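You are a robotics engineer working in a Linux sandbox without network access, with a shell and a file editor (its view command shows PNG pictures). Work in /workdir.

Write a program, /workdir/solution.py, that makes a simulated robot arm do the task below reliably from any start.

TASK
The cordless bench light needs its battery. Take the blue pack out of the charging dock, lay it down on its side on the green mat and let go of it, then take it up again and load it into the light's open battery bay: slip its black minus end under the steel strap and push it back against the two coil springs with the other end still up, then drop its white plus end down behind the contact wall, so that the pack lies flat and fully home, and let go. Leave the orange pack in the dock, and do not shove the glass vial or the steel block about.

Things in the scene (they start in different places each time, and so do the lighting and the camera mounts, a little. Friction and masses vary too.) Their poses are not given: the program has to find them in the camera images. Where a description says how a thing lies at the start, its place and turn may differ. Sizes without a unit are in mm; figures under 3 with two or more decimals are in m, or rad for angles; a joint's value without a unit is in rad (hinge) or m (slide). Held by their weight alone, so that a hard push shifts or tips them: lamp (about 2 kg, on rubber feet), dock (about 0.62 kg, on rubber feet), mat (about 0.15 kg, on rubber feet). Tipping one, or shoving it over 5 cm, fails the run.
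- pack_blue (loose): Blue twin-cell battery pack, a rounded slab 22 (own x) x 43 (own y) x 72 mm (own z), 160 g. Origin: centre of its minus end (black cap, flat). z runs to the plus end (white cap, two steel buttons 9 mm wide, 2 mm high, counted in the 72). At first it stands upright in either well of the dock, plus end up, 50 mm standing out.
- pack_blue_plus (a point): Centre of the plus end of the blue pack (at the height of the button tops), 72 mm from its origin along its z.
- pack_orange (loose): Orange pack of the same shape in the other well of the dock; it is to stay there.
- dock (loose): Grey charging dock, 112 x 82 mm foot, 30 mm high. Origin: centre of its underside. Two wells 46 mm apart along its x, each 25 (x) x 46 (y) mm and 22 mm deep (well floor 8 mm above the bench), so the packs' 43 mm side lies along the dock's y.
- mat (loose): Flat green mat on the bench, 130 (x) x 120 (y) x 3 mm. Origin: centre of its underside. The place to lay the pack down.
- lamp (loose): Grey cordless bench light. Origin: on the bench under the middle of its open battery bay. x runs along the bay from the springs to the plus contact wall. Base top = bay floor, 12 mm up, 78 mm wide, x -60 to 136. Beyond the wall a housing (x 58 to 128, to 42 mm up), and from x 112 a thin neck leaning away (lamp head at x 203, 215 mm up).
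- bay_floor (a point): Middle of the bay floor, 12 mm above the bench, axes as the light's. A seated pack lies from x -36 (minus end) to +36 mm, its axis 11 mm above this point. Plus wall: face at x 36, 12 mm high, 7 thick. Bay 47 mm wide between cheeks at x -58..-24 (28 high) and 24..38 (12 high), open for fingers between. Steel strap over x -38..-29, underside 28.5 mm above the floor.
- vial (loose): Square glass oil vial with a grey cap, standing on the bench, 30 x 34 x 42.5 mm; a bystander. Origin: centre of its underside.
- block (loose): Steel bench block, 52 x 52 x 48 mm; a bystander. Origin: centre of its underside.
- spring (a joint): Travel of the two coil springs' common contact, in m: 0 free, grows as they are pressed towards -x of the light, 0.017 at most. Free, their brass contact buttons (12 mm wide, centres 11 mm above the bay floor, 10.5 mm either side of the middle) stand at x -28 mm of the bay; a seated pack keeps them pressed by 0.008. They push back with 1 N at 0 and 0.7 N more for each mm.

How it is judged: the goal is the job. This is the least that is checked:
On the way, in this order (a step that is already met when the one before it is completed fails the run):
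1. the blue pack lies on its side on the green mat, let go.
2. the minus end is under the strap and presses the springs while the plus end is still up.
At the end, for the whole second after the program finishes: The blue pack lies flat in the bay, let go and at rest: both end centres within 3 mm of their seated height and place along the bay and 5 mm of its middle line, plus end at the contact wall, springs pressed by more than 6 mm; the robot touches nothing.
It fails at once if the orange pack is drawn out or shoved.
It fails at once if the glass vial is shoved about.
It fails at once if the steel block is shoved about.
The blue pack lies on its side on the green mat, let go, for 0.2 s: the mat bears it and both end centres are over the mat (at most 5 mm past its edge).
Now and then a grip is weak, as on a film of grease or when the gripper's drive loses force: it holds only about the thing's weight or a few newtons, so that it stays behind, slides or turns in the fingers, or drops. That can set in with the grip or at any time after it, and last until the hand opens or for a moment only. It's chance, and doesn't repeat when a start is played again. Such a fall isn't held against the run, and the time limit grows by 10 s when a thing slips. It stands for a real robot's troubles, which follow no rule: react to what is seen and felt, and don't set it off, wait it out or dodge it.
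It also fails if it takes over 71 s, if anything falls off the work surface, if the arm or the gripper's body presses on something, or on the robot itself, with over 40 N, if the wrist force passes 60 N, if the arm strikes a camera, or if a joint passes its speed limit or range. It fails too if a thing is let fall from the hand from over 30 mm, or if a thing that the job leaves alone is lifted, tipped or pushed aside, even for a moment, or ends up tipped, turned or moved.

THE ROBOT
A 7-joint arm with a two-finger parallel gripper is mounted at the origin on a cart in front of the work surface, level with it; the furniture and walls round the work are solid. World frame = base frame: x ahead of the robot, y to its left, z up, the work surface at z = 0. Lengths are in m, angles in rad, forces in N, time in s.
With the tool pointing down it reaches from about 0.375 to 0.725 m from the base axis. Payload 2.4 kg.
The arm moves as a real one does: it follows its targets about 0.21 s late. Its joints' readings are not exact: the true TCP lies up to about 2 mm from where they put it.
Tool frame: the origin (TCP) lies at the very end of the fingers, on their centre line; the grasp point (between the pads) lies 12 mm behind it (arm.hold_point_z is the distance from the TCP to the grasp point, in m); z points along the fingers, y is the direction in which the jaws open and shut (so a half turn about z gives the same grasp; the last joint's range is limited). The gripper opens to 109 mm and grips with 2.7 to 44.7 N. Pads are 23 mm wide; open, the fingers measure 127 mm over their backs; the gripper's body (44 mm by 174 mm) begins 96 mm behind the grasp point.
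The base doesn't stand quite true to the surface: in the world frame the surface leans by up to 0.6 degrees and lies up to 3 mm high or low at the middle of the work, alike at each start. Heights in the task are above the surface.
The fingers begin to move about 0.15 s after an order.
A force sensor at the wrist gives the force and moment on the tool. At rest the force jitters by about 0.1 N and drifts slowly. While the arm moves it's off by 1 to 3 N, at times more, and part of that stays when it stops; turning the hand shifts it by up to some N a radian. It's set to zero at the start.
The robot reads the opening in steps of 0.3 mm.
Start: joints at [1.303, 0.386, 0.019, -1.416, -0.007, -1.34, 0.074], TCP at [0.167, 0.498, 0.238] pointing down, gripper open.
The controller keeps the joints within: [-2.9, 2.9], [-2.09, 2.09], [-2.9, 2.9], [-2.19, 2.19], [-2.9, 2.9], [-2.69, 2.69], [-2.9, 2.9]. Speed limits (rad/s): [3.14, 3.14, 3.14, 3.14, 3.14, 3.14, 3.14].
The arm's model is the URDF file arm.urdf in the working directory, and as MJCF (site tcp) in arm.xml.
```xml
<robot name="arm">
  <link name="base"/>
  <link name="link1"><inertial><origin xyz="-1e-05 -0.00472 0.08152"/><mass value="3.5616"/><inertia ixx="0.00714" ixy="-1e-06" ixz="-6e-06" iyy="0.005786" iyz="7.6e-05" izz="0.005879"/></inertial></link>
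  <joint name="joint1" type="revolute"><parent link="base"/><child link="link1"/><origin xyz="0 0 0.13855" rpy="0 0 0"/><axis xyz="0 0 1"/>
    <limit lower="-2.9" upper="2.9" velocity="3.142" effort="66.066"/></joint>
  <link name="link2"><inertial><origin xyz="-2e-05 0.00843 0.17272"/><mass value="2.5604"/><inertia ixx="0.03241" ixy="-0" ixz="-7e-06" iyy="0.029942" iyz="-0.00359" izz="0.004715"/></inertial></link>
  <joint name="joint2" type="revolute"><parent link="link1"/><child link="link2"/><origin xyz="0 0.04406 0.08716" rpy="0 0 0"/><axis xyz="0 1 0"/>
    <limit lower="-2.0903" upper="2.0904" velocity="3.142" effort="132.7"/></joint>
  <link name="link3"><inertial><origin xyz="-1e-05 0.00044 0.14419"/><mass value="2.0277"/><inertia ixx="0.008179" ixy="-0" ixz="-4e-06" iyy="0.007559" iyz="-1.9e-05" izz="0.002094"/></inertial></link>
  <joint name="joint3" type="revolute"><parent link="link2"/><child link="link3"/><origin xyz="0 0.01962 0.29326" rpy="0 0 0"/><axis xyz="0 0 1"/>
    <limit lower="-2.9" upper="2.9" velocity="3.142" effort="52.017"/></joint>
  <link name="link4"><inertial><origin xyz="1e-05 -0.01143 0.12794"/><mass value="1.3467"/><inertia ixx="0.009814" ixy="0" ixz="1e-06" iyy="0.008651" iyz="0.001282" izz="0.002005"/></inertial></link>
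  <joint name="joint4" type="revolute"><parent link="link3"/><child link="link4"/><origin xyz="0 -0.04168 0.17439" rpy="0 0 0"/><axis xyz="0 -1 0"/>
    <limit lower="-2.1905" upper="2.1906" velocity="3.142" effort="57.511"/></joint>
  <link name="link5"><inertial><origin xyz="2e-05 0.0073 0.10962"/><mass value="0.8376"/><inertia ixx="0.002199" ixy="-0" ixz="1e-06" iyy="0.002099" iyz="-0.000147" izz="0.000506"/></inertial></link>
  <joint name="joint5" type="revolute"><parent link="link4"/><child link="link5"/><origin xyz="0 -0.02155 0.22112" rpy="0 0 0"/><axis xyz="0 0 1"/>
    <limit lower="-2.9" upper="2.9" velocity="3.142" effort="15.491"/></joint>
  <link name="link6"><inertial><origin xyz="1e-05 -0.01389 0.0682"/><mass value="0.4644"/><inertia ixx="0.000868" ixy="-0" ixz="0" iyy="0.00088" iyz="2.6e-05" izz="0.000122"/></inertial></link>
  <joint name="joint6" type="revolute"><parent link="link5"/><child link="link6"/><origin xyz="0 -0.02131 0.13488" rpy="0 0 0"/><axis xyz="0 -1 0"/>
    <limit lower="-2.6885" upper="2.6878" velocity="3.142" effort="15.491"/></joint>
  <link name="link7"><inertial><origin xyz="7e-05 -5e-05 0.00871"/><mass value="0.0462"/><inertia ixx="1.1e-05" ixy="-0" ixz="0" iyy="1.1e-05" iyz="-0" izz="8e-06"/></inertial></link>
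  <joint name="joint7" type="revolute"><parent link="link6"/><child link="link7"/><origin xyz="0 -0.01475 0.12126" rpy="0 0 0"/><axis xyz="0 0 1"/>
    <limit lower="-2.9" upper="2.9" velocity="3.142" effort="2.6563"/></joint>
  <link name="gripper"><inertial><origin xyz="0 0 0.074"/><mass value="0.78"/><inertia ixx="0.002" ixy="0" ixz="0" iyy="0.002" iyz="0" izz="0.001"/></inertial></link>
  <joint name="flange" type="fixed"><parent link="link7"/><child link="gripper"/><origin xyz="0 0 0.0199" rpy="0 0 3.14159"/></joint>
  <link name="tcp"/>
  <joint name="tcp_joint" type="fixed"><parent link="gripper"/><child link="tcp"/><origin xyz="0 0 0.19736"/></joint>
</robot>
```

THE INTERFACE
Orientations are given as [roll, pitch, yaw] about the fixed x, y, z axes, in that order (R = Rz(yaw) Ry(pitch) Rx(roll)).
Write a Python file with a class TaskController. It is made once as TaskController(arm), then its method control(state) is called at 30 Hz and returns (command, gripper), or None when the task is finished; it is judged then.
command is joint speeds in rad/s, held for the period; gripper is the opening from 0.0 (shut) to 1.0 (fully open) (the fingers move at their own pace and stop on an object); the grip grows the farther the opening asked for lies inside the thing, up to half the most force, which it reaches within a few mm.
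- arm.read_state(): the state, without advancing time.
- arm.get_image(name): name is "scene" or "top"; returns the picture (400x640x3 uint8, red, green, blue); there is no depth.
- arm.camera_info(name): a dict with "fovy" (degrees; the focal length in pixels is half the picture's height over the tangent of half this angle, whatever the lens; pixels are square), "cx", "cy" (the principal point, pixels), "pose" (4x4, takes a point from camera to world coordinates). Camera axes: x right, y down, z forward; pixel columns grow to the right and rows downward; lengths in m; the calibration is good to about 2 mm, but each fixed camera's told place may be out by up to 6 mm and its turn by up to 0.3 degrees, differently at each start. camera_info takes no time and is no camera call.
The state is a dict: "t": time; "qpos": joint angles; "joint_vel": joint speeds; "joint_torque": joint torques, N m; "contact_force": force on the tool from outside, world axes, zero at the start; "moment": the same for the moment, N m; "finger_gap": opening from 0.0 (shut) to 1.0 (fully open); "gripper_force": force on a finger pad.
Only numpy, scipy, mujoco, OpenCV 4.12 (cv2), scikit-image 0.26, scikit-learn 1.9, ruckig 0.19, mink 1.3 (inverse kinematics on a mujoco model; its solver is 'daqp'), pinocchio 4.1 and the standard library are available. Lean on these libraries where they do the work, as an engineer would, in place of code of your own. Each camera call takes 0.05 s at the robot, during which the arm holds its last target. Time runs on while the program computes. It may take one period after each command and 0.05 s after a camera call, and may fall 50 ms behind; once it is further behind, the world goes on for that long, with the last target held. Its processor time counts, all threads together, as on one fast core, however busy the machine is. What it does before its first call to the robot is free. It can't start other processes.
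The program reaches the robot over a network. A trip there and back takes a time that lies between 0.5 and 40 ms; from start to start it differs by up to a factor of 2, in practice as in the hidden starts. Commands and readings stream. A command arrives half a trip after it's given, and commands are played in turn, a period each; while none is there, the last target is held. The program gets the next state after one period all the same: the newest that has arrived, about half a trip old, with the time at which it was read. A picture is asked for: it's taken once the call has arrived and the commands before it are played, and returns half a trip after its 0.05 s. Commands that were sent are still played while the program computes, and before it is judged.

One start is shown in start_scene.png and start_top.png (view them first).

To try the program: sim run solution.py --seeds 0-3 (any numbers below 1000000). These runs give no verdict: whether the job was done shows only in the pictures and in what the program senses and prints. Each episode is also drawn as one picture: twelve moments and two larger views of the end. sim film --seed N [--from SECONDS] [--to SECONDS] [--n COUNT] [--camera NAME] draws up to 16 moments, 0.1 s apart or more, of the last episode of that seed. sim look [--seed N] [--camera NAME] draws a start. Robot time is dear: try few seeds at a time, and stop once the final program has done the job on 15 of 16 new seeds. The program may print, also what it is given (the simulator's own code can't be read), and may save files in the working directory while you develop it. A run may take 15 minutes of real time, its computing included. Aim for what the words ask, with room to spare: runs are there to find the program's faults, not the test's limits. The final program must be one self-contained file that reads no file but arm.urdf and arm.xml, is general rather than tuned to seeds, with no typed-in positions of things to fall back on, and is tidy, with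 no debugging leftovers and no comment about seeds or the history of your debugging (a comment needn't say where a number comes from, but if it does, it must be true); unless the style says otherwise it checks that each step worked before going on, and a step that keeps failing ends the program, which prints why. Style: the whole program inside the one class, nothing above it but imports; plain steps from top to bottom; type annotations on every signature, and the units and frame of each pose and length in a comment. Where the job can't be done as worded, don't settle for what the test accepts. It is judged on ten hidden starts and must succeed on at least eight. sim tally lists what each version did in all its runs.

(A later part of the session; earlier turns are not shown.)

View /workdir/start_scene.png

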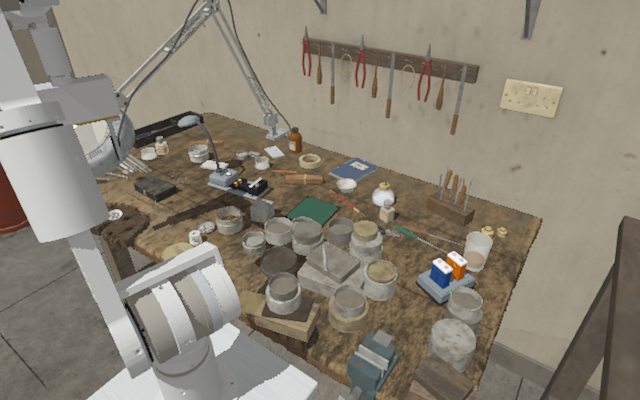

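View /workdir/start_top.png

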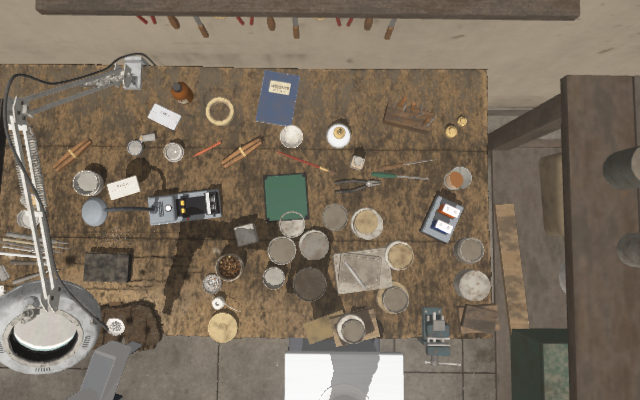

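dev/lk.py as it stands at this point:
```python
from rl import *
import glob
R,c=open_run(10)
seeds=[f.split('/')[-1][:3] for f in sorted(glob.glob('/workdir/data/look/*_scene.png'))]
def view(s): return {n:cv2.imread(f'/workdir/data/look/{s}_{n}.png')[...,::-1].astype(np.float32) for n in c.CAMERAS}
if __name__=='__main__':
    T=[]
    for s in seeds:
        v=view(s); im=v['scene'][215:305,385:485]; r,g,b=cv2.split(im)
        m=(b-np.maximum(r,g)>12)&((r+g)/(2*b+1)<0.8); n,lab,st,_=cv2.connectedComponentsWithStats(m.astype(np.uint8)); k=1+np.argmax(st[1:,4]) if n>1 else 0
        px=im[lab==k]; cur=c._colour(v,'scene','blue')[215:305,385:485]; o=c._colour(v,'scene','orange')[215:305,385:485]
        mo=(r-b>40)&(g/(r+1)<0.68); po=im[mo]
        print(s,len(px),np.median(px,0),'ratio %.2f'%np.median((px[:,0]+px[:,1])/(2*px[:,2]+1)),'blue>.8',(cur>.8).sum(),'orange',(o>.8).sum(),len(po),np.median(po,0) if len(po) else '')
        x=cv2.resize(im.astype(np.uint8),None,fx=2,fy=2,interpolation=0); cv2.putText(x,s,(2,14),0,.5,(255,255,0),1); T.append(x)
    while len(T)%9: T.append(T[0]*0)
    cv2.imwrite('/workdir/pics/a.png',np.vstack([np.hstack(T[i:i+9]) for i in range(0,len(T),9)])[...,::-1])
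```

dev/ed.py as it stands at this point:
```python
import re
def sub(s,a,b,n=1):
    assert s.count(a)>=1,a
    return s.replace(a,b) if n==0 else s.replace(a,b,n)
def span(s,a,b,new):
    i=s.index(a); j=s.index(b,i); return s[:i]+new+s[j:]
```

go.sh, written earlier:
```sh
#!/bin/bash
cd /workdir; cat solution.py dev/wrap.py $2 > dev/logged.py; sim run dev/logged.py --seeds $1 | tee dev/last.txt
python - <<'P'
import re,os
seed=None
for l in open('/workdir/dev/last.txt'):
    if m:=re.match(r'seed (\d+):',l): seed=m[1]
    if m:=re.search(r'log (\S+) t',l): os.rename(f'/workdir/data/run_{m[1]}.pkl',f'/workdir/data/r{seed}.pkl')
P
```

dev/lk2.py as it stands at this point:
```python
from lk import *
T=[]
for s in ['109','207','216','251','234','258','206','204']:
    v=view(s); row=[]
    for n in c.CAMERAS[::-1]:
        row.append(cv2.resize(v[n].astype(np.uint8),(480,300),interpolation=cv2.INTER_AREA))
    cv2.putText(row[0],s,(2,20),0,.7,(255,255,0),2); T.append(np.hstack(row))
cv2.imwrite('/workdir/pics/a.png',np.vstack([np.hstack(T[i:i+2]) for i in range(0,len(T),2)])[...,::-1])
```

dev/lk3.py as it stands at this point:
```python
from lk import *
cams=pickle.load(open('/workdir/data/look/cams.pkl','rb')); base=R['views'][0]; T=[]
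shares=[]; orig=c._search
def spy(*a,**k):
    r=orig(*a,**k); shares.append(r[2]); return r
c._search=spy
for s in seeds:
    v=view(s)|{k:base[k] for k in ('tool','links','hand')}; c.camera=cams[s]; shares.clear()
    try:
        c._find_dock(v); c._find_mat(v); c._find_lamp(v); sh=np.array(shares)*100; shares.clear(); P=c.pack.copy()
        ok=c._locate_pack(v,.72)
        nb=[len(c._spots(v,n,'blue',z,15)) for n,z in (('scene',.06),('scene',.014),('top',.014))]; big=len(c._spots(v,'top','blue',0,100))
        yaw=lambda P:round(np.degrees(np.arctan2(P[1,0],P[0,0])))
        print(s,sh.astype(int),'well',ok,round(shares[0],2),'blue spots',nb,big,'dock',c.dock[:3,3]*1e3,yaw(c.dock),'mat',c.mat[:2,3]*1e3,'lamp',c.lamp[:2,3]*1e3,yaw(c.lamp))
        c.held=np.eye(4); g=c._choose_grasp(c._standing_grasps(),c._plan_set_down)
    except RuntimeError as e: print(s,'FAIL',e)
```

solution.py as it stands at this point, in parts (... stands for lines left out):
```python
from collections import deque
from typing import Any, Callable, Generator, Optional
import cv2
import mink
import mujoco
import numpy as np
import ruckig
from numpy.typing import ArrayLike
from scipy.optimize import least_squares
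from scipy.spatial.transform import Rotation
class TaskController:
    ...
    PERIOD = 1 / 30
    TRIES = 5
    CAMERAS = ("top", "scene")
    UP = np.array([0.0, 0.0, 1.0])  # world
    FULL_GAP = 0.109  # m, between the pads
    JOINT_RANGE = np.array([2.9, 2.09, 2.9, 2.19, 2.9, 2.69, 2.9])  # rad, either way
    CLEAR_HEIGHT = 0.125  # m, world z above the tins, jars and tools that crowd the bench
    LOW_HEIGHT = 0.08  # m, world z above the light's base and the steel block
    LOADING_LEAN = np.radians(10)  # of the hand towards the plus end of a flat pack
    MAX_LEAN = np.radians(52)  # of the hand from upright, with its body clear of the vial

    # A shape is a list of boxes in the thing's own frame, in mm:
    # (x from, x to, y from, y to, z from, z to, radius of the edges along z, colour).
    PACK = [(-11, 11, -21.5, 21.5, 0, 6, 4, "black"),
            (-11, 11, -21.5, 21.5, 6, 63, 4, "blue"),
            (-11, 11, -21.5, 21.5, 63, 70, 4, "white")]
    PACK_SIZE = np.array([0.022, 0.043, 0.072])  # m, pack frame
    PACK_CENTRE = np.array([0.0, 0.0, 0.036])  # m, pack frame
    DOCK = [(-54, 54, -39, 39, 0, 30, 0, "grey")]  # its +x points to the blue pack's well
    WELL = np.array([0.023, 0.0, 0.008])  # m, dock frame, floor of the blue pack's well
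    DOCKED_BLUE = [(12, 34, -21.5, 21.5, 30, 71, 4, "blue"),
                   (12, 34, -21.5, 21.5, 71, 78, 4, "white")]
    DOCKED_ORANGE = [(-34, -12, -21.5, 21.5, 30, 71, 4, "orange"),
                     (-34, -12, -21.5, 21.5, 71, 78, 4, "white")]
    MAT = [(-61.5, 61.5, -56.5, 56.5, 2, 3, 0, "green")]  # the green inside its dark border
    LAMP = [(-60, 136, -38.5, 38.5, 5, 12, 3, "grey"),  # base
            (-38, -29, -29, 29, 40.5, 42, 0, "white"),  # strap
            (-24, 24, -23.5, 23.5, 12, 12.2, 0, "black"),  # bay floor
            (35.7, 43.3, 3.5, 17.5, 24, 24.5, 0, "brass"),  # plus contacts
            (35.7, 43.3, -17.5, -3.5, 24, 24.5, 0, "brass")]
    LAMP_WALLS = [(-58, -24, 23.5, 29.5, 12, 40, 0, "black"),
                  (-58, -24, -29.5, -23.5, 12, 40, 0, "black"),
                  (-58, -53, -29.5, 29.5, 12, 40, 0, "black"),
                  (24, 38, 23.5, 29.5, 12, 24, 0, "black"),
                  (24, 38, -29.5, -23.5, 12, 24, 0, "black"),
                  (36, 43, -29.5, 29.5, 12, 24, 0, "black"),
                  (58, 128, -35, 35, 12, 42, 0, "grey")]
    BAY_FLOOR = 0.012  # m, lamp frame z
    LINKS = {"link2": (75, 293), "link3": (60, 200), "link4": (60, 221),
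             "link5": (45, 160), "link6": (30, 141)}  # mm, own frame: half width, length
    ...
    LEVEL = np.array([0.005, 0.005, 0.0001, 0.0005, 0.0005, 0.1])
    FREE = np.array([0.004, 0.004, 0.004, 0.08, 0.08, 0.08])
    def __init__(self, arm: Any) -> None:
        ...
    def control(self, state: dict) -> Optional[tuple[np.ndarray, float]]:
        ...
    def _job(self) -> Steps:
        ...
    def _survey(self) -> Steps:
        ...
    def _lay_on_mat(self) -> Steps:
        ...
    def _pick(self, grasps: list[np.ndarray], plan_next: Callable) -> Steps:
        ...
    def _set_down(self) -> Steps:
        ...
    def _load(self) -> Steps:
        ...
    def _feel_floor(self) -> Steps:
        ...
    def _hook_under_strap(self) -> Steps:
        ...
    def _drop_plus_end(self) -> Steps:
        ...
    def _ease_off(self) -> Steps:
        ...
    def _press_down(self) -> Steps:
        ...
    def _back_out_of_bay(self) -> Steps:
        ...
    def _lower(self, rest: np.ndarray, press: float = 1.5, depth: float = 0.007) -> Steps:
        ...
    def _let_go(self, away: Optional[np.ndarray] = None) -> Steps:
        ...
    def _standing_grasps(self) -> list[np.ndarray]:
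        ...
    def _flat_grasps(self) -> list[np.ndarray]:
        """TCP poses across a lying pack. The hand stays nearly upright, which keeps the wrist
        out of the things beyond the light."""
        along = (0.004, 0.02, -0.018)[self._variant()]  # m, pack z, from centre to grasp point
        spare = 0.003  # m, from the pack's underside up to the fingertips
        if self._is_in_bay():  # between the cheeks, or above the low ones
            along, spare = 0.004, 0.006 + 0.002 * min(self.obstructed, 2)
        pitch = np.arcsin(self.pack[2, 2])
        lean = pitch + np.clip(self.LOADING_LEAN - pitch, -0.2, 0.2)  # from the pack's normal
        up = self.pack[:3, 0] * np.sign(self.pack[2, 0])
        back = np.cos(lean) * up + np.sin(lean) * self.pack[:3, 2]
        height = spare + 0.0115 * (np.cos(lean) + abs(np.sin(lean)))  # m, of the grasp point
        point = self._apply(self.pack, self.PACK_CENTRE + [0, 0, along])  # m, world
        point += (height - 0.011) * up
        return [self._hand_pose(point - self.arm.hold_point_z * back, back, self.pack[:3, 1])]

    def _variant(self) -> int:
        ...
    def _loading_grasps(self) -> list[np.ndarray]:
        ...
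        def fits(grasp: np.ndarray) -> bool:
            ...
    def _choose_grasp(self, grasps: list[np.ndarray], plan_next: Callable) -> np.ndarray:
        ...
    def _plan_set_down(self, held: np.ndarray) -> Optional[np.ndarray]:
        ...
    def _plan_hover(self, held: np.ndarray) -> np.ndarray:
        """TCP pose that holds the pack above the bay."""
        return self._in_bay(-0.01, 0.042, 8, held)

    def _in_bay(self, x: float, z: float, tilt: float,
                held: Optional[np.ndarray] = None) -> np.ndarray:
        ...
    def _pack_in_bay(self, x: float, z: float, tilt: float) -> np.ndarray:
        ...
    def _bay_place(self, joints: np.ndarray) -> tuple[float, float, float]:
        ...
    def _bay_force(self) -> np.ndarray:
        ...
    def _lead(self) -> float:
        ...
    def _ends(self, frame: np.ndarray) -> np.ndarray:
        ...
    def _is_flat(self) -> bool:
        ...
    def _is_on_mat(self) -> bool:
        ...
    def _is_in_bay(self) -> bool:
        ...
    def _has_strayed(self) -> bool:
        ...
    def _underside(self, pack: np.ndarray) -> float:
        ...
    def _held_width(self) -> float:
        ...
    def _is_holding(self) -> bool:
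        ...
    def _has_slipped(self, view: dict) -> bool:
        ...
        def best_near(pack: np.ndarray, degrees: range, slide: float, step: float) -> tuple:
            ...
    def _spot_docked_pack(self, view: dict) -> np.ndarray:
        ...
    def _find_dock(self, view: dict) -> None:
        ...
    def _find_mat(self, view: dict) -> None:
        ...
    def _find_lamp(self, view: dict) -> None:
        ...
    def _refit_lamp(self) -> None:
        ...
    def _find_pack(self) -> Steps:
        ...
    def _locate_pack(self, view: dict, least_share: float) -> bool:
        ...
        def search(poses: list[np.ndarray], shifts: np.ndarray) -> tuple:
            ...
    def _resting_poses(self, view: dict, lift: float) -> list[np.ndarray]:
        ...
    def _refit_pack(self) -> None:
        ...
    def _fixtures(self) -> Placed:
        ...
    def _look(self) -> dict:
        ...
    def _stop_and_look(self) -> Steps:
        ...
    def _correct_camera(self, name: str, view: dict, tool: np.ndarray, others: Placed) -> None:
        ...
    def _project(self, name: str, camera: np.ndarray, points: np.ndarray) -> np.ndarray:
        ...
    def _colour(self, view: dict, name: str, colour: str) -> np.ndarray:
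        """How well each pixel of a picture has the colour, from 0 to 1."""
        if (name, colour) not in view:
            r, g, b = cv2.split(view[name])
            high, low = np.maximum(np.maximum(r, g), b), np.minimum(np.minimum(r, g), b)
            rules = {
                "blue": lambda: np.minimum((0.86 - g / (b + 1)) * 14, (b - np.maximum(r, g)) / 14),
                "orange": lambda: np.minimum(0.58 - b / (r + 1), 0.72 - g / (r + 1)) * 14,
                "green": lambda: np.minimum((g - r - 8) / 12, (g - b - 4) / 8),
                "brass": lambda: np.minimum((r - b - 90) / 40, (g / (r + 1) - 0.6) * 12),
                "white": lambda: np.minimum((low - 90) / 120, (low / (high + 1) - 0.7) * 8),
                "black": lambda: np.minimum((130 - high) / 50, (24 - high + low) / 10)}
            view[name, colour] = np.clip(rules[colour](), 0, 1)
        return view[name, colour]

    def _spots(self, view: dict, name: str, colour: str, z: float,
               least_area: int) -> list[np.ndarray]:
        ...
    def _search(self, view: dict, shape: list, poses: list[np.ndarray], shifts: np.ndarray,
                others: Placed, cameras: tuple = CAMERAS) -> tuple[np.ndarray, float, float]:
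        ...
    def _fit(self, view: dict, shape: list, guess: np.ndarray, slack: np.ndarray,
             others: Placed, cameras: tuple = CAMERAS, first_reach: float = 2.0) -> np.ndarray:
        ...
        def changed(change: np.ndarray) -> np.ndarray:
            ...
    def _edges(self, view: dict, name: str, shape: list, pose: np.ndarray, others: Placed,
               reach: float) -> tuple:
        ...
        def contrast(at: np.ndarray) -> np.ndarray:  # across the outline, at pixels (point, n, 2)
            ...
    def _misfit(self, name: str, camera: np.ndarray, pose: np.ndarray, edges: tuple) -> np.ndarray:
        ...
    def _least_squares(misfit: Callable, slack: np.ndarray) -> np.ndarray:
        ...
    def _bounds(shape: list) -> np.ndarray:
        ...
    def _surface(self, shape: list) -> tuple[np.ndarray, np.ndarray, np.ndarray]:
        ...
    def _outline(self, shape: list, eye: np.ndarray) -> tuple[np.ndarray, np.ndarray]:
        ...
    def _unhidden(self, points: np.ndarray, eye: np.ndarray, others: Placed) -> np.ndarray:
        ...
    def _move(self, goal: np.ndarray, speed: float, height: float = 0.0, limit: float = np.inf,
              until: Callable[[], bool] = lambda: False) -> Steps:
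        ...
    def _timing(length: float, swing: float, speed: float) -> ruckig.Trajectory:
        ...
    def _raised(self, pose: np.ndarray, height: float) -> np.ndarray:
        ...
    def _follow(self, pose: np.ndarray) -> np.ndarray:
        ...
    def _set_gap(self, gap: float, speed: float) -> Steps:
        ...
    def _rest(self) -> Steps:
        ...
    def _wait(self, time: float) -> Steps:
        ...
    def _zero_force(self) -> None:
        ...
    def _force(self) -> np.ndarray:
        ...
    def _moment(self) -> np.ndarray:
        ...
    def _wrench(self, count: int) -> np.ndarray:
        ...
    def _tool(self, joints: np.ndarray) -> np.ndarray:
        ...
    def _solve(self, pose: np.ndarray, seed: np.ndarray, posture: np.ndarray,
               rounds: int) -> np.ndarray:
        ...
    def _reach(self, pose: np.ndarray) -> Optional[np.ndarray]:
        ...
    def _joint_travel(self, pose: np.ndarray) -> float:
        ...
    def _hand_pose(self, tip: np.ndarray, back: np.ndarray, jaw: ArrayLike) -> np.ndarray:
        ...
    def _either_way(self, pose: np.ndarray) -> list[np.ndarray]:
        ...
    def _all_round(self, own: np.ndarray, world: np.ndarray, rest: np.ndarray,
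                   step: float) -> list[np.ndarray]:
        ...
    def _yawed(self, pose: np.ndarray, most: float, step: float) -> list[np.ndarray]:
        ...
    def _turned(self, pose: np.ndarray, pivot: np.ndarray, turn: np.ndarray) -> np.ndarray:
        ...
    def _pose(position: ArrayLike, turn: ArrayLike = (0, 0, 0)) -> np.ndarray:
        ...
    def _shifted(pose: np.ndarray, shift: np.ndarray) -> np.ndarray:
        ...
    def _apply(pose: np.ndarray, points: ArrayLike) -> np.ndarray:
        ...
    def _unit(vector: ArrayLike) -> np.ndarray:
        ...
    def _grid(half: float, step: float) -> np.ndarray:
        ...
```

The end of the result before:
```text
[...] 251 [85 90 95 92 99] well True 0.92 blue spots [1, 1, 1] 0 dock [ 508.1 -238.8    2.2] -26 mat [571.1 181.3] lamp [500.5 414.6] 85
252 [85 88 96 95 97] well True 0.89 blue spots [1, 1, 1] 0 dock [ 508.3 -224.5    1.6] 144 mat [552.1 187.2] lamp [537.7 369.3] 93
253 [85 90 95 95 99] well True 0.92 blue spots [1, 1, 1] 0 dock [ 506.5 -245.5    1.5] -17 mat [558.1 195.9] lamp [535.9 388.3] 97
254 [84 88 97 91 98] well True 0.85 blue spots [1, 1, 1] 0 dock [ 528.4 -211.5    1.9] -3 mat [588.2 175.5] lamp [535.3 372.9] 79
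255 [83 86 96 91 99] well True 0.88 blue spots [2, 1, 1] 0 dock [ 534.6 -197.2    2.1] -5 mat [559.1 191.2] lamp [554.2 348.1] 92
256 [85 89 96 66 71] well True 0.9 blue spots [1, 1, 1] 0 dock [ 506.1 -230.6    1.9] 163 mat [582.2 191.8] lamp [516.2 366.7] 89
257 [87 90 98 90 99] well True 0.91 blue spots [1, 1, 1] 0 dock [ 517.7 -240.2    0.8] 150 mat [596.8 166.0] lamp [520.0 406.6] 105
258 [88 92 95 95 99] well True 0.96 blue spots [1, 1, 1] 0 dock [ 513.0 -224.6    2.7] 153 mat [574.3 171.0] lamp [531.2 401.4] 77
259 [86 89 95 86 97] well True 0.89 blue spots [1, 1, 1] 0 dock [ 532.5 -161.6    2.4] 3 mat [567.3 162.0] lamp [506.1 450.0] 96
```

```bash
cd /workdir && cat > dev/lk4.py <<'E'
from lk import *
T=[]
for s in ['234','242','249','256','109','208','232','200']:
    v=view(s); sl=np.s_[170:240,140:250]
    m=np.dstack([c._colour(v,'top',k) for k in ('brass','white','black')])*255
    x=cv2.resize(np.hstack([v['top'][sl],m[sl]]).astype(np.uint8),None,fx=4,fy=4,interpolation=0); cv2.putText(x,s,(2,20),0,.7,(255,255,0),2); T.append(x)
cv2.imwrite('/workdir/pics/a.png',np.vstack([np.hstack(T[i:i+2]) for i in range(0,len(T),2)])[...,::-1])
E
python dev/lk4.py
```

View /workdir/pics/a.png

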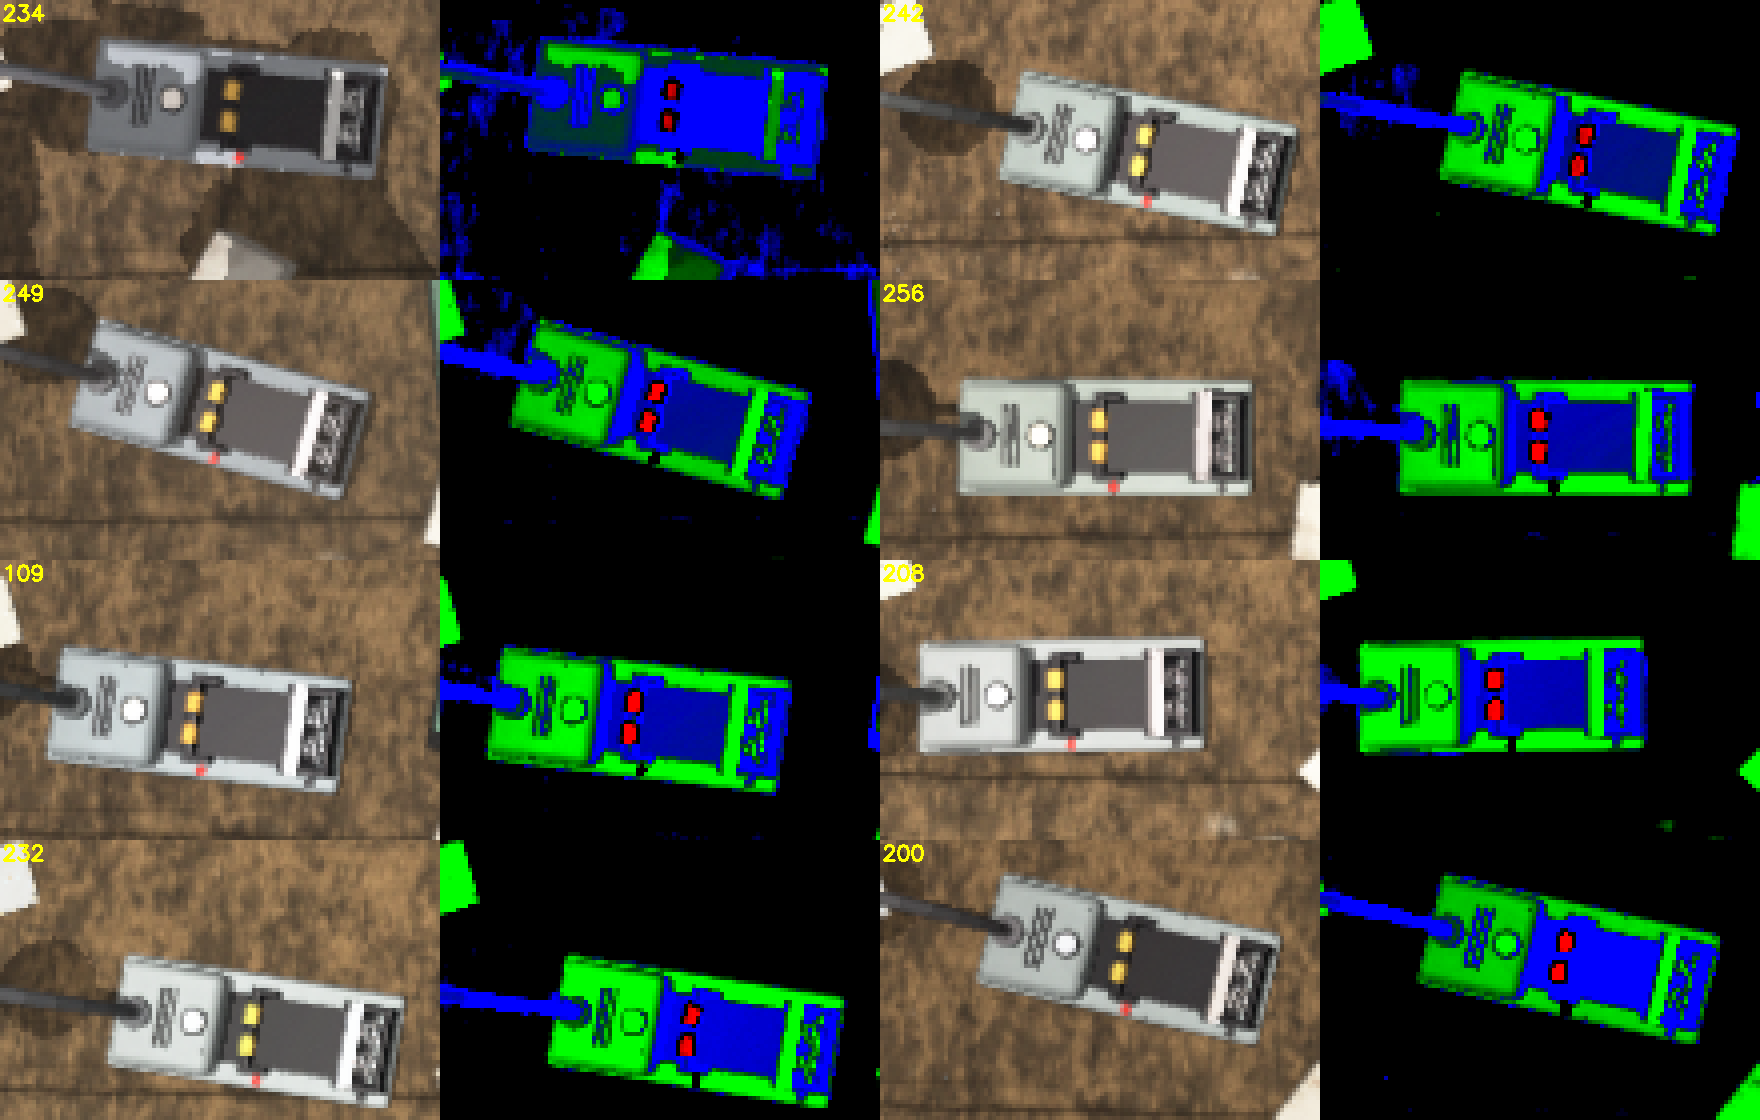

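```bash
cd /workdir && cat > dev/lk5.py <<'E'
from lk import *
for s in ['234','242','249','200','205','258','255','206','204']:
    v=view(s); im=v['top'][170:240,140:250]; r,g,b=cv2.split(im); k=(r-b)*(g/(r+1)>.62); i=np.argsort(-k.ravel())[:16]; p=im.reshape(-1,3)[i]
    w=v['top'][245:300,130:220].reshape(-1,3); w=w[w[:,0]>110]
    print(s,np.median(p,0),'b/r %.2f %.2f'%tuple(np.percentile(p[:,2]/p[:,0],[50,90])),'g/r %.2f'%np.median(p[:,1]/p[:,0]),'wood b/r',np.percentile(w[:,2]/w[:,0],[1,10,50])*100,'g/r',np.percentile(w[:,1]/w[:,0],[1,50])*100)
E
python dev/lk5.py
```

```text
234 [187.0 143.0  67.5] b/r 0.36 0.37 g/r 0.77 wood b/r [58.0 59.4 62.1] g/r [79.3 81.9]
242 [253.0 246.0 127.0] b/r 0.50 0.51 g/r 0.97 wood b/r [55.6 57.1 59.5] g/r [78.1 80.5]
249 [253.0 237.0 112.0] b/r 0.44 0.46 g/r 0.94 wood b/r [57.4 58.8 61.2] g/r [79.5 82.0]
200 [239.0 209.5  90.5] b/r 0.38 0.39 g/r 0.88 wood b/r [53.0 54.3 57.0] g/r [77.2 80.0]
205 [204.5 152.5  67.5] b/r 0.33 0.34 g/r 0.74 wood b/r [55.6 57.3 59.7] g/r [78.5 81.2]
258 [241.0 200.5  90.0] b/r 0.37 0.38 g/r 0.83 wood b/r [57.8 59.5 62.5] g/r [79.6 82.4]
255 [249.0 232.5 110.0] b/r 0.44 0.47 g/r 0.94 wood b/r [56.8 58.5 61.4] g/r [79.6 82.2]
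206 [249.5 208.5  94.0] b/r 0.38 0.38 g/r 0.84 wood b/r [55.2 56.8 59.1] g/r [78.3 80.7]
204 [251.5 222.5  99.5] b/r 0.39 0.41 g/r 0.88 wood b/r [57.8 59.5 61.9] g/r [80.8 83.2]
```

```bash
cd /workdir && cat > dev/e13.py <<'E'
from ed import *
s=open('/workdir/solution.py').read()
s=sub(s,'''np.minimum((r - b - 90) / 40, (g / (r + 1) - 0.6) * 12)''','''np.minimum((0.66 * g - b - 4) / 14, (g / (r + 1) - 0.6) * 12)''')
s=sub(s,"(130 - high) / 50","(150 - high) / 50")
open('/workdir/solution.py','w').write(s)
E
cd dev && python e13.py && cd .. && python dev/lk3.py > /tmp/new.txt; cut -c1-170 /tmp/new.txt | awk '{print}' | sed 's/blue spots.*lamp/lamp/' ; cat > dev/lk6.py <<'E'
from lk import *
cams=pickle.load(open('/workdir/data/look/cams.pkl','rb')); o=[]
for s in seeds:
    v=view(s)|{k:R['views'][0][k] for k in ('tool','links','hand')}; c.camera=cams[s]; c._find_dock(v); c._find_lamp(v); sp=c._spots(v,'top','brass',.026,5)
    o.append((len(sp),[i for i,p in enumerate(sp) if np.linalg.norm(p-c._apply(c.lamp,[.04,0,.024]))<.02]))
print(o)
E
python dev/lk6.py
```

```text
109 [68 79 98 89 99] well True 0.79 lamp [525.0 405.2] 84
200 [84 89 95 96 99] well True 0.94 lamp [547.0 362.3] 79
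201 [87 88 95 94 99] well True 0.91 lamp [544.1 348.2] 93
202 [86 89 97 97 99] well True 0.91 lamp [563.6 375.0] 106
203 [87 93 95 97 99] well True 0.93 lamp [549.6 365.5] 81
204 [86 92 98 92 99] well True 0.93 lamp [536.7 407.6] 81
205 [92 94 95 95 99] well True 0.94 lamp [562.1 365.8] 79
206 [86 87 96 89 99] well True 0.85 lamp [492.9 432.4] 84
207 [80 83 97 89 99] well True 0.81 lamp [510.0 401.6] 93
208 [87 90 94 86 99] well True 0.92 lamp [508.6 423.1] 91
209 [86 90 97 92 99] well True 0.93 lamp [529.7 406.6] 73
210 [88 88 97 93 99] well True 0.91 lamp [521.5 401.6] 94
211 [89 90 96 91 99] well True 0.9 lamp [501.9 438.8] 95
212 [82 85 94 97 97] well True 0.82 lamp [530.9 391.5] 100
213 [87 90 94 92 99] well True 0.91 lamp [488.9 459.0] 86
214 [85 87 96 88 99] well True 0.85 lamp [535.2 438.5] 103
215 [83 88 97 92 99] well True 0.87 lamp [562.3 386.2] 102
216 [83 86 95 90 99] well True 0.87 lamp [543.5 399.8] 93
217 [84 85 97 92 99] well True 0.86 lamp [537.4 393.3] 74
218 [88 90 98 94 99] well True 0.91 lamp [552.9 354.0] 95
219 [85 87 96 96 99] well True 0.87 lamp [538.3 358.5] 106
220 [82 85 97 91 99] well True 0.84 lamp [565.0 354.0] 104
221 [85 89 96 93 99] well True 0.9 lamp [504.7 416.3] 73
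222 [88 89 95 88 99] well True 0.89 lamp [523.0 461.4] 103
223 [83 88 95 92 99] well True 0.85 lamp [547.9 392.8] 84
224 [86 89 97 94 99] well True 0.92 lamp [537.2 368.5] 76
225 [88 91 95 94 99] well True 0.92 lamp [541.0 380.0] 81
226 [87 87 95 96 99] well True 0.86 lamp [553.5 360.2] 101
227 [88 91 95 92 99] well True 0.89 lamp [504.8 415.6] 85
228 [85 88 96 91 99] well True 0.89 lamp [533.8 374.2] 82
229 [85 88 96 93 99] well True 0.88 lamp [561.5 357.0] 83
230 [85 87 96 95 99] well True 0.92 lamp [530.7 391.5] 107
231 [84 87 97 98 99] well True 0.88 lamp [545.9 377.2] 87
232 [85 89 97 89 99] well True 0.9 lamp [488.8 372.2] 82
233 [87 88 96 91 99] well True 0.88 lamp [495.8 416.3] 88
234 [91 93 95 90 93] well True 0.95 lamp [557.0 373.5] 83
235 [85 87 96 97 99] well True 0.88 lamp [533.9 354.6] 76
236 [86 88 96 94 99] well True 0.9 lamp [526.7 428.2] 98
237 [85 91 96 90 99] well True 0.91 lamp [496.8 421.2] 100
238 [89 92 96 97 99] well True 0.93 lamp [500.1 490.7] 93
239 [87 89 96 90 99] well True 0.92 lamp [495.4 444.7] 87
240 [86 89 97 97 99] well True 0.9 lamp [556.8 388.1] 87
241 [84 87 96 98 99] well True 0.89 lamp [498.3 413.5] 87
242 [92 93 96 86 90] well True 0.98 lamp [501.2 378.6] 77
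243 [82 89 95 88 99] well True 0.89 lamp [529.5 359.1] 104
244 [86 86 96 90 99] well True 0.87 lamp [489.3 457.9] 95
245 [84 89 93 96 99] well True 0.88 lamp [538.6 376.4] 77
246 [88 89 95 88 97] well True 0.93 lamp [493.2 468.4] 97
247 [86 90 93 97 99] well True 0.9 lamp [551.1 395.9] 93
248 [86 89 96 97 99] well True 0.92 lamp [556.4 348.9] 99
249 [87 88 97 85 95] well True 0.9 lamp [516.0 391.9] 74
250 [86 88 95 93 99] well True 0.9 lamp [490.1 408.8] 80
251 [85 90 95 95 99] well True 0.92 lamp [500.5 414.6] 85
252 [85 88 96 95 99] well True 0.89 lamp [537.7 369.4] 92
253 [85 90 95 96 99] well True 0.92 lamp [535.9 388.3] 97
254 [84 88 97 93 99] well True 0.85 lamp [535.3 372.9] 79
255 [83 86 96 89 99] well True 0.88 lamp [554.2 348.1] 92
256 [85 89 96 93 99] well True 0.9 lamp [516.2 366.7] 89
257 [87 90 98 93 99] well True 0.91 lamp [520.0 406.5] 105
258 [88 92 95 96 99] well True 0.96 lamp [531.2 401.4] 77
259 [86 89 95 88 99] well True 0.89 lamp [506.1 450.0] 96
[(2, [0, 1]), (2, [0, 1]), (2, [0, 1]), (2, [0, 1]), (2, [0, 1]), (2, [0, 1]), (2, [0, 1]), (2, [0, 1]), (2, [0, 1]), (2, [0, 1]), (2, [0, 1]), (2, [0, 1]), (2, [0, 1]), (2, [0, 1]), (2, [0, 1]), (2, [0, 1]), (2, [0, 1]), (2, [0, 1]), (2, [0, 1]), (2, [0, 1]), (2, [0, 1]), (2, [0, 1]), (2, [0, 1]), (2, [0, 1]), (2, [0, 1]), (2, [0, 1]), (2, [0, 1]), (2, [0, 1]), (2, [0, 1]), (2, [0, 1]), (2, [0, 1]), (2, [0, 1]), (2, [0, 1]), (2, [0, 1]), (2, [0, 1]), (2, [0, 1]), (2, [0, 1]), (2, [0, 1]), (2, [0, 1]), (2, [0, 1]), (2, [0, 1]), (2, [0, 1]), (2, [0, 1]), (2, [0, 1]), (2, [0, 1]), (2, [0, 1]), (2, [0, 1]), (2, [0, 1]), (2, [0, 1]), (2, [0, 1]), (2, [0, 1]), (2, [0, 1]), (2, [0, 1]), (2, [0, 1]), (2, [0, 1]), (2, [0, 1]), (2, [0, 1]), (2, [0, 1]), (2, [0, 1]), (2, [0, 1]), (2, [0, 1])]
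```

```bash
cd /workdir && cat > dev/x.py <<'E'
_B3=TaskController
class TaskController(_B3):
    def _search(s,view,shape,poses,shifts,others,*a):
        r=super()._search(view,shape,poses,shifts,others,*a)
        if shape is s.PACK: print(round(s.state['t'],1),len(poses),round(r[1],1),round(float(r[2]),2),end=' | ')
        return r
    def _feel_floor(s):
        z=s.lamp[2,3]; r=yield from super()._feel_floor(); print('\nfloor',s.lamp[2,3]-z); return r
E
dev/go.sh 109,234,238,242 dev/x.py 2>&1 | grep -v drawn; python dev/sum.py 109 234 238 242
```

View /workdir/pics/a.png

```text
seed 109: ran (41.09 s, 0.91 s of it while the program computed)
  peaks (forces smoothed over 0.04 s; joint_speed as a share of its limit): {'wrist_N': 10.37, 'joint_speed': 0.74}
  printed:
    12.2 3 60.3 0.9 | 12.2 25 58.1 0.88 | 12.2 7 60.3 0.9 | 17.0 15 -33.7 0.17 | 17.0 72 61.5 0.83 | 17.0 7 69.2 0.88 | 28.1 3 56.6 0.93 | 28.1 25 53.3 0.92 | 28.1 7 55.0 0.92 | 
    floor -0.0004821736026402266
    39.5 15 50.3 0.87 | The pack is seated in the bay.
    log 0.45744 t 39.5
seed 234: ran (41.23 s, 0.8 s of it while the program computed)
  peaks (forces smoothed over 0.04 s; joint_speed as a share of its limit): {'wrist_N': 11.04, 'joint_speed': 0.74}
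  printed:
    11.9 3 63.8 0.93 | 11.9 25 62.7 0.92 | 11.9 7 63.5 0.93 | 17.0 15 -27.7 0.23 | 17.0 72 68.4 0.87 | 17.0 7 79.1 0.93 | 28.2 3 55.8 0.93 | 28.2 25 54.8 0.93 | 28.2 7 56.8 0.91 | 
    floor -0.00010229845514328137
    39.7 15 56.3 0.9 | The pack is seated in the bay.
    log 0.46212 t 39.7
seed 238: stopped at 36.92 s: the arm or the gripper's body pressed on something with over 40 N (arm wrist1 on magnifier_lamp_c3) (36.92 s, 0.72 s of it while the program computed)
  peaks (forces smoothed over 0.04 s; joint_speed as a share of its limit): {'wrist_N': 14.4, 'joint_speed': 0.74}
  printed:
    11.9 3 65.3 0.93 | 11.9 25 63.7 0.91 | 11.9 7 64.9 0.92 | 16.6 15 -33.5 0.18 | 16.6 72 69.6 0.88 | 16.6 7 77.3 0.92 | 27.7 3 35.8 0.75 | 27.7 25 37.1 0.76 | 27.7 7 36.5 0.76 | 
    floor -0.00023737275265766668
seed 242: ran (44.85 s, 0.82 s of it while the program computed)
  peaks (forces smoothed over 0.04 s; joint_speed as a share of its limit): {'wrist_N': 11.86, 'joint_speed': 0.74}
  printed:
    11.8 3 66.3 0.92 | 11.8 25 63.5 0.9 | 11.8 7 65.1 0.92 | 17.4 15 -25.8 0.23 | 17.4 72 62.2 0.85 | 17.4 7 77.2 0.93 | 28.3 3 60.8 0.96 | 28.3 25 59.0 0.94 | 28.3 7 60.0 0.92 | 
    floor -0.0022676443121401497
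    The plus end did not go down behind the wall.
    38.4 15 57.6 0.93 | The pack is seated in the bay.
    log 0.44650 t 43.5
4 run
109 lamp slid [-0.1  0.1] orange [-0.4 -0.2] mat [-0.0 -0.1] torque res [2.5 6.9 1.6 2.7] lamp [524.6 402.8] maxq [1.8 2.3] q4 -0.43
234 lamp slid [-0.0 -0.2] orange [-0.1 -0.0] mat [-0.3 -0.2] torque res [3.2 6.5 1.4 2.6] lamp [556.5 372.3] maxq [1.8 2.3] q4 -0.85
Traceback (most recent call last):
  File "/workdir/dev/sum.py", line 6, in <module>
    R,c=open_run(sd); V=R['views']; log=R['log']; last=[v for v in V if 'camera' in v][-1]; c.camera=last['camera']; L=log[-1]['lamp']
        ~~~~~~~~^^^^
  File "/workdir/dev/rl.py", line 5, in open_run
    R=pickle.load(open(f'/workdir/data/r{seed}.pkl','rb'))
                  ~~~~^^^^^^^^^^^^^^^^^^^^^^^^^^^^^^^^^^^
FileNotFoundError: [Errno 2] No such file or directory: '/workdir/data/r238.pkl'
```

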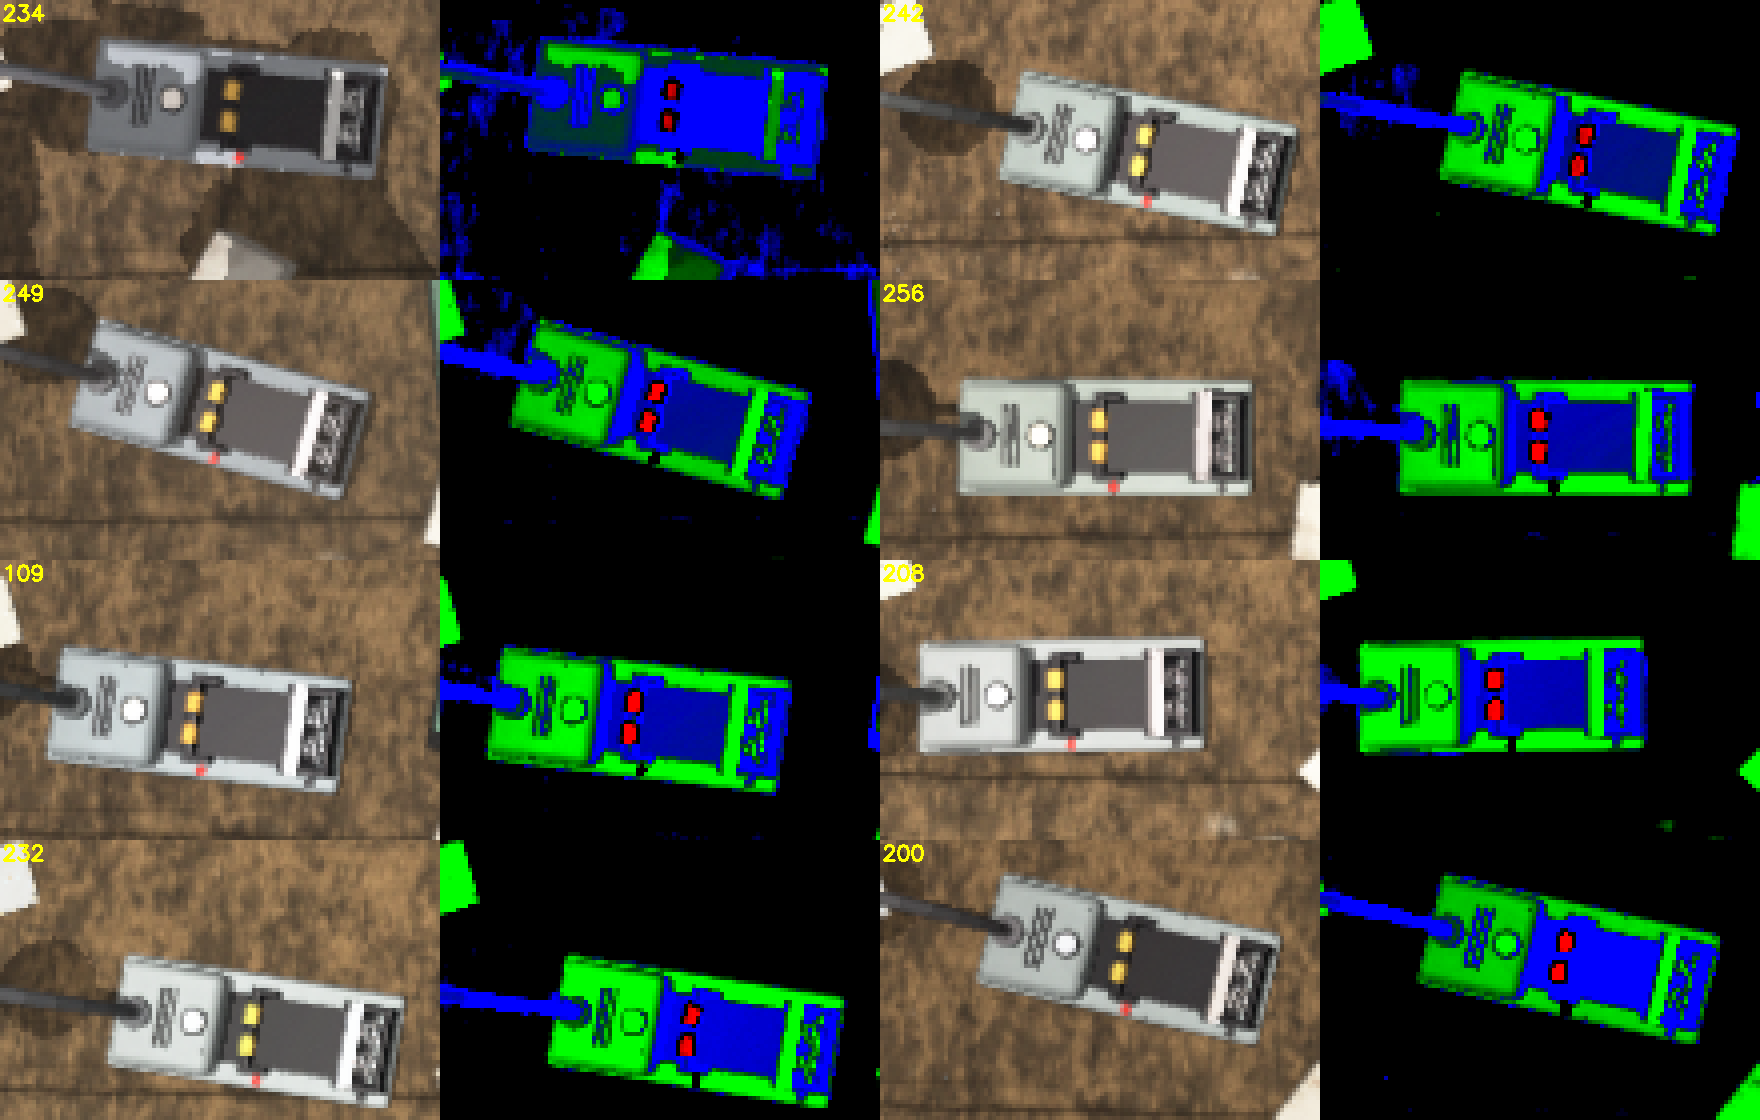

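```bash
cd /workdir && python dev/rl.py 242 t 32.6 37.2 4; python dev/sum.py 242; cat > dev/wr.py <<'E'
from lk import *
cams=pickle.load(open('/workdir/data/look/cams.pkl','rb')); rows=[]
for s in seeds:
    v=view(s)|{k:R['views'][0][k] for k in ('tool','links','hand')}; c.camera=cams[s]; c._find_dock(v); c._find_mat(v); c._find_lamp(v); c.joints=np.array(R['log'][100]['qpos'])
    g=c._choose_grasp(c._standing_grasps(),c._plan_set_down); held=np.linalg.inv(g)@c.pack; c.joints=c._reach(g); rest=c._plan_set_down(held); c.joints=c._reach(rest)
    P=rest@held; x=np.sign(P[2,0])*c.UP; z=c._unit(P[:3,2]*[1,1,0]); ctr=c._apply(P,c.PACK_CENTRE); P[:3,:3]=np.c_[x,np.cross(z,x),z]; P[:3,3]=ctr-.036*z; P[2,3]=c.mat[2,3]+.014; c.pack=P
    g=c._choose_grasp(c._loading_grasps(),c._plan_hover); c.held=np.linalg.inv(g)@P; L=np.degrees(c.LOADING_LEAN); o=[]; q4=-9
    for T in (c._plan_hover(c.held),c._in_bay(-.014,0,17),c._in_bay(-.039,0,12),c._in_bay(-.032,0,-.5),c._in_bay(-.03,.1,L),c._raised(c._plan_hover(c.held),.135)):
        q=c._reach(T)
        if q is None: o.append(np.nan); continue
        q4=max(q4,q[3]); c.config.update(q); o.append(c.config.get_transform_frame_to_world('link6','body').translation()[1]*1e3)
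    rows.append((c.lamp[1,3],s,np.array(o),round(q4,2)))
rows.sort(key=lambda r:-r[0])
for r in rows[:6]: print(*r)
print('unreachable',[r[1:] for r in rows if np.isnan(r[2]).any()],'q4',max(r[3] for r in rows))
E
python dev/wr.py; sed -i 's/LOADING_LEAN = np.radians(10)/LOADING_LEAN = np.radians(2)/; s/self._in_bay(-0.01, 0.042, 8, held)/self._in_bay(-0.015, 0.044, 4, held)/; s/self.LOADING_LEAN - pitch, -0.2, 0.2)/self.LOADING_LEAN - pitch, -0.27, 0.27)/' solution.py; python dev/wr.py
```

```text
32.67 ['_load:244'] [-15.2   2.2  16.5] e [-1.6  0.0 -0.3] F [-0.1  0.1 -1.3] M [0.1 9.6 0.4] 43.0 22.3
32.81 ['_load:244'] [-15.9   2.2  16.4] e [-2.7  0.2 -0.5] F [-0.3  0.3 -1.0] M [-1.3  9.2  0.0] 43.0 22.3
32.94 ['_load:244'] [-17.3   2.4  16.1] e [-3.2  0.3 -0.7] F [-0.3 -0.2 -0.5] M [ 0.6  7.9 -0.5] 43.0 22.3
33.08 ['_load:244'] [-19.0   2.5  15.8] e [-3.4  0.4 -0.9] F [-0.3  0.1 -1.0] M [-0.1  8.4 -0.6] 43.0 22.3
33.21 ['_load:244'] [-20.8   2.5  15.5] e [-3.4  0.4 -0.9] F [-0.4  0.2 -1.1] M [-0.8  7.7 -0.4] 43.0 22.3
33.34 ['_load:244'] [-22.2   2.4  15.3] e [-3.8  0.4 -0.8] F [ 0.6  0.1 -1.0] M [ 1.9 -7.7 -0.5] 43.0 22.3
33.48 ['_load:244'] [-22.8   2.3  15.1] e [-5.0  0.7 -1.1] F [ 1.3  0.2 -1.1] M [ -3.5 -22.4  -0.2] 43.0 22.3
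33.61 ['_load:244'] [-24.6   2.3  14.8] e [-5.1  0.6 -1.3] F [ 2.6 -0.2 -0.6] M [-10.4 -48.2  -0.6] 43.0 22.3
33.74 ['_load:244'] [-26.8   2.2  14.4] e [-4.8  0.4 -1.4] F [ 2.7 -0.1  0.1] M [ -4.8 -45.9  -0.4] 43.0 22.4
33.88 ['_load:244'] [-28.6   2.0  14.1] e [-4.9  0.4 -1.5] F [ 2.9  0.2 -0.0] M [ -1.0 -60.6  -2.3] 43.0 22.4
34.01 ['_load:244'] [-30.2   1.8  13.9] e [-5.1  0.3 -1.5] F [ 4.1  0.1 -0.1] M [ -5.0 -83.1  -1.2] 43.0 22.3
34.14 ['_load:244'] [-32.0   1.5  13.6] e [-4.9  0.2 -1.4] F [ 5.4 -0.7  0.7] M [  -7.6 -106.1   -0.8] 43.0 22.3
34.27 ['_load:244'] [-33.0   1.4  13.3] e [-5.0  0.1 -1.3] F [ 6.0 -0.3  0.7] M [ -11.0 -122.4   -0.9] 43.0 22.3
34.41 ['_load:244'] [-33.8   1.3  13.2] e [-5.1  0.1 -1.4] F [ 6.4 -0.5  0.8] M [ -12.7 -131.5   -0.6] 43.0 22.4
34.54 ['_load:245'] [-34.5   1.2  13.0] e [-5.1  0.1 -1.3] F [ 7.1 -0.6  1.2] M [ -13.9 -141.3   -0.2] 43.0 22.3
34.67 ['_load:245'] [-35.0   1.2  12.9] e [-5.1  0.1 -1.5] F [ 7.4 -0.8  1.1] M [ -15.5 -148.9   -2.3] 43.0 22.3
34.81 ['_load:245'] [-36.0   0.8  12.7] e [-4.5 -0.3 -1.5] F [ 7.8 -1.2  0.5] M [ -24.1 -164.0   -1.4] 43.0 22.3
34.94 ['_load:245'] [-37.6   0.3  12.0] e [-3.3 -1.0 -1.2] F [ 6.5 -0.3  0.9] M [  -9.8 -138.7   -1.2] 43.0 22.4
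35.08 ['_load:245'] [-38.8   0.1  11.1] e [-3.2 -1.2 -1.1] F [6.6 0.1 1.2] M [  -5.2 -133.0   -2.3] 43.0 22.3
35.21 ['_load:245'] [-39.3   0.1  10.1] e [-3.6 -1.2 -1.2] F [7.0 0.1 1.5] M [  -7.4 -138.3   -2.0] 43.0 22.4
35.34 ['_load:245'] [-39.9   0.1   9.1] e [-3.9 -1.2 -1.2] F [ 6.8 -0.1  1.3] M [  -8.8 -145.9   -2.5] 43.0 22.4
35.48 ['_load:245'] [-40.4   0.1   8.1] e [-4.2 -1.2 -1.2] F [ 7.2 -0.5  1.2] M [  -9.8 -152.9   -2.2] 43.0 22.4
35.61 ['_load:245'] [-41.0   0.1   7.1] e [-4.4 -1.1 -1.2] F [ 7.1 -0.8  1.5] M [ -11.1 -160.1   -2.7] 43.0 22.4
35.74 ['_load:245'] [-41.5   0.1   6.0] e [-4.5 -1.1 -1.3] F [ 7.6 -0.7  1.4] M [ -11.1 -165.0   -3.9] 43.0 22.4
35.88 ['_load:245'] [-41.9   0.1   5.0] e [-4.6 -1.1 -1.4] F [ 8.1 -0.3  1.4] M [ -11.5 -171.7   -4.2] 43.0 22.4
36.01 ['_load:245'] [-42.2   0.4   4.0] e [-5.0 -1.1 -2.0] F [ 7.4 -0.3  3.9] M [   2.4 -182.2   -6.8] 43.0 22.4
36.14 ['_let_go:359'] [-42.6   1.1   3.0] e [-5.3 -1.1 -2.4] F [7.3 0.6 6.7] M [  23.8 -170.7   -6.6] 43.0 22.4
36.27 ['_let_go:360'] [-43.0   1.4   2.3] e [-5.0 -1.0 -2.3] F [7.1 1.1 8.9] M [  31.9 -164.9   -8.6] 43.0 22.4
36.41 ['_let_go:360'] [-43.1   1.5   2.0] e [-4.9 -1.0 -2.2] F [7.1 1.1 9.2] M [  34.8 -167.8   -7.6] 43.0 22.4
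36.54 ['_let_go:360'] [-43.1   1.6   2.0] e [-4.9 -1.0 -2.2] F [7.2 1.1 9.2] M [  35.0 -168.2   -9.1] 43.0 22.4
36.67 ['_let_go:360'] [-50.5   0.5   1.0] e [ 2.4 -0.1 -0.5] F [-1.7  0.8 -0.4] M [ 2.9 -1.4 -1.3] 46.5 0.0
36.81 ['_set_gap:972'] [-52.3  -0.3   1.0] e [4.2 2.5 0.3] F [-0.2  0.8 -0.2] M [  0.6 -11.4   0.5] 56.4 0.0
36.94 ['_set_gap:972'] [-51.0  -0.5   1.1] e [2.9 1.3 0.4] F [-0.4  0.1 -0.1] M [  1.2 -10.7   0.2] 62.6 0.0
37.08 ['_let_go:364'] [-49.5  -0.7   1.1] e [ 1.5 -0.2  1.4] F [-0.3  0.2 -0.4] M [ -0.5 -11.0  -0.3] 62.9 0.0
242 lamp slid [-4.4  0.5] orange [-0.0  0.0] mat [ 0.0 -0.0] torque res [2.6 6.6 1.7 2.5] lamp [499.8 373.2] maxq [1.8 2.3] q4 -0.93
0.4907115609396363 238 [538.9 480.9 486.3 567.1 507.2 529.0] -0.83
0.46844320617883467 246 [516.5 459.1 464.3 544.3 485.0 506.7] -0.96
0.4613662203917498 222 [509.2 452.7 457.9 536.6 478.2 499.7] -0.89
0.45897352931544616 213 [507.4 449.4 454.8 535.6 475.6 497.7] -0.97
0.45786294706994624 244 [506.1 448.5 453.8 534.1 474.5 496.5] -1.01
0.4499997086733555 259 [498.5 440.9 446.2 526.5 466.9 489.1] -0.98
unreachable [] q4 -0.83
0.4907115609396363 238 [513.1 437.6 442.3 522.7 510.0 502.8] -0.9
0.46844320617883467 246 [490.9 416.0 420.7 500.4 487.9 480.8] -1.01
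0.4613662203917498 222 [484.0 410.2 414.9 493.3 481.0 474.2] -0.93
0.45897352931544616 213 [481.6 406.1 410.8 491.2 478.5 471.6] -1.05
0.45786294706994624 244 [480.4 405.3 410.0 490.0 477.4 470.4] -1.06
0.4499997086733555 259 [472.8 397.7 402.4 482.3 469.8 463.1] -1.02
unreachable [] q4 -0.9
```

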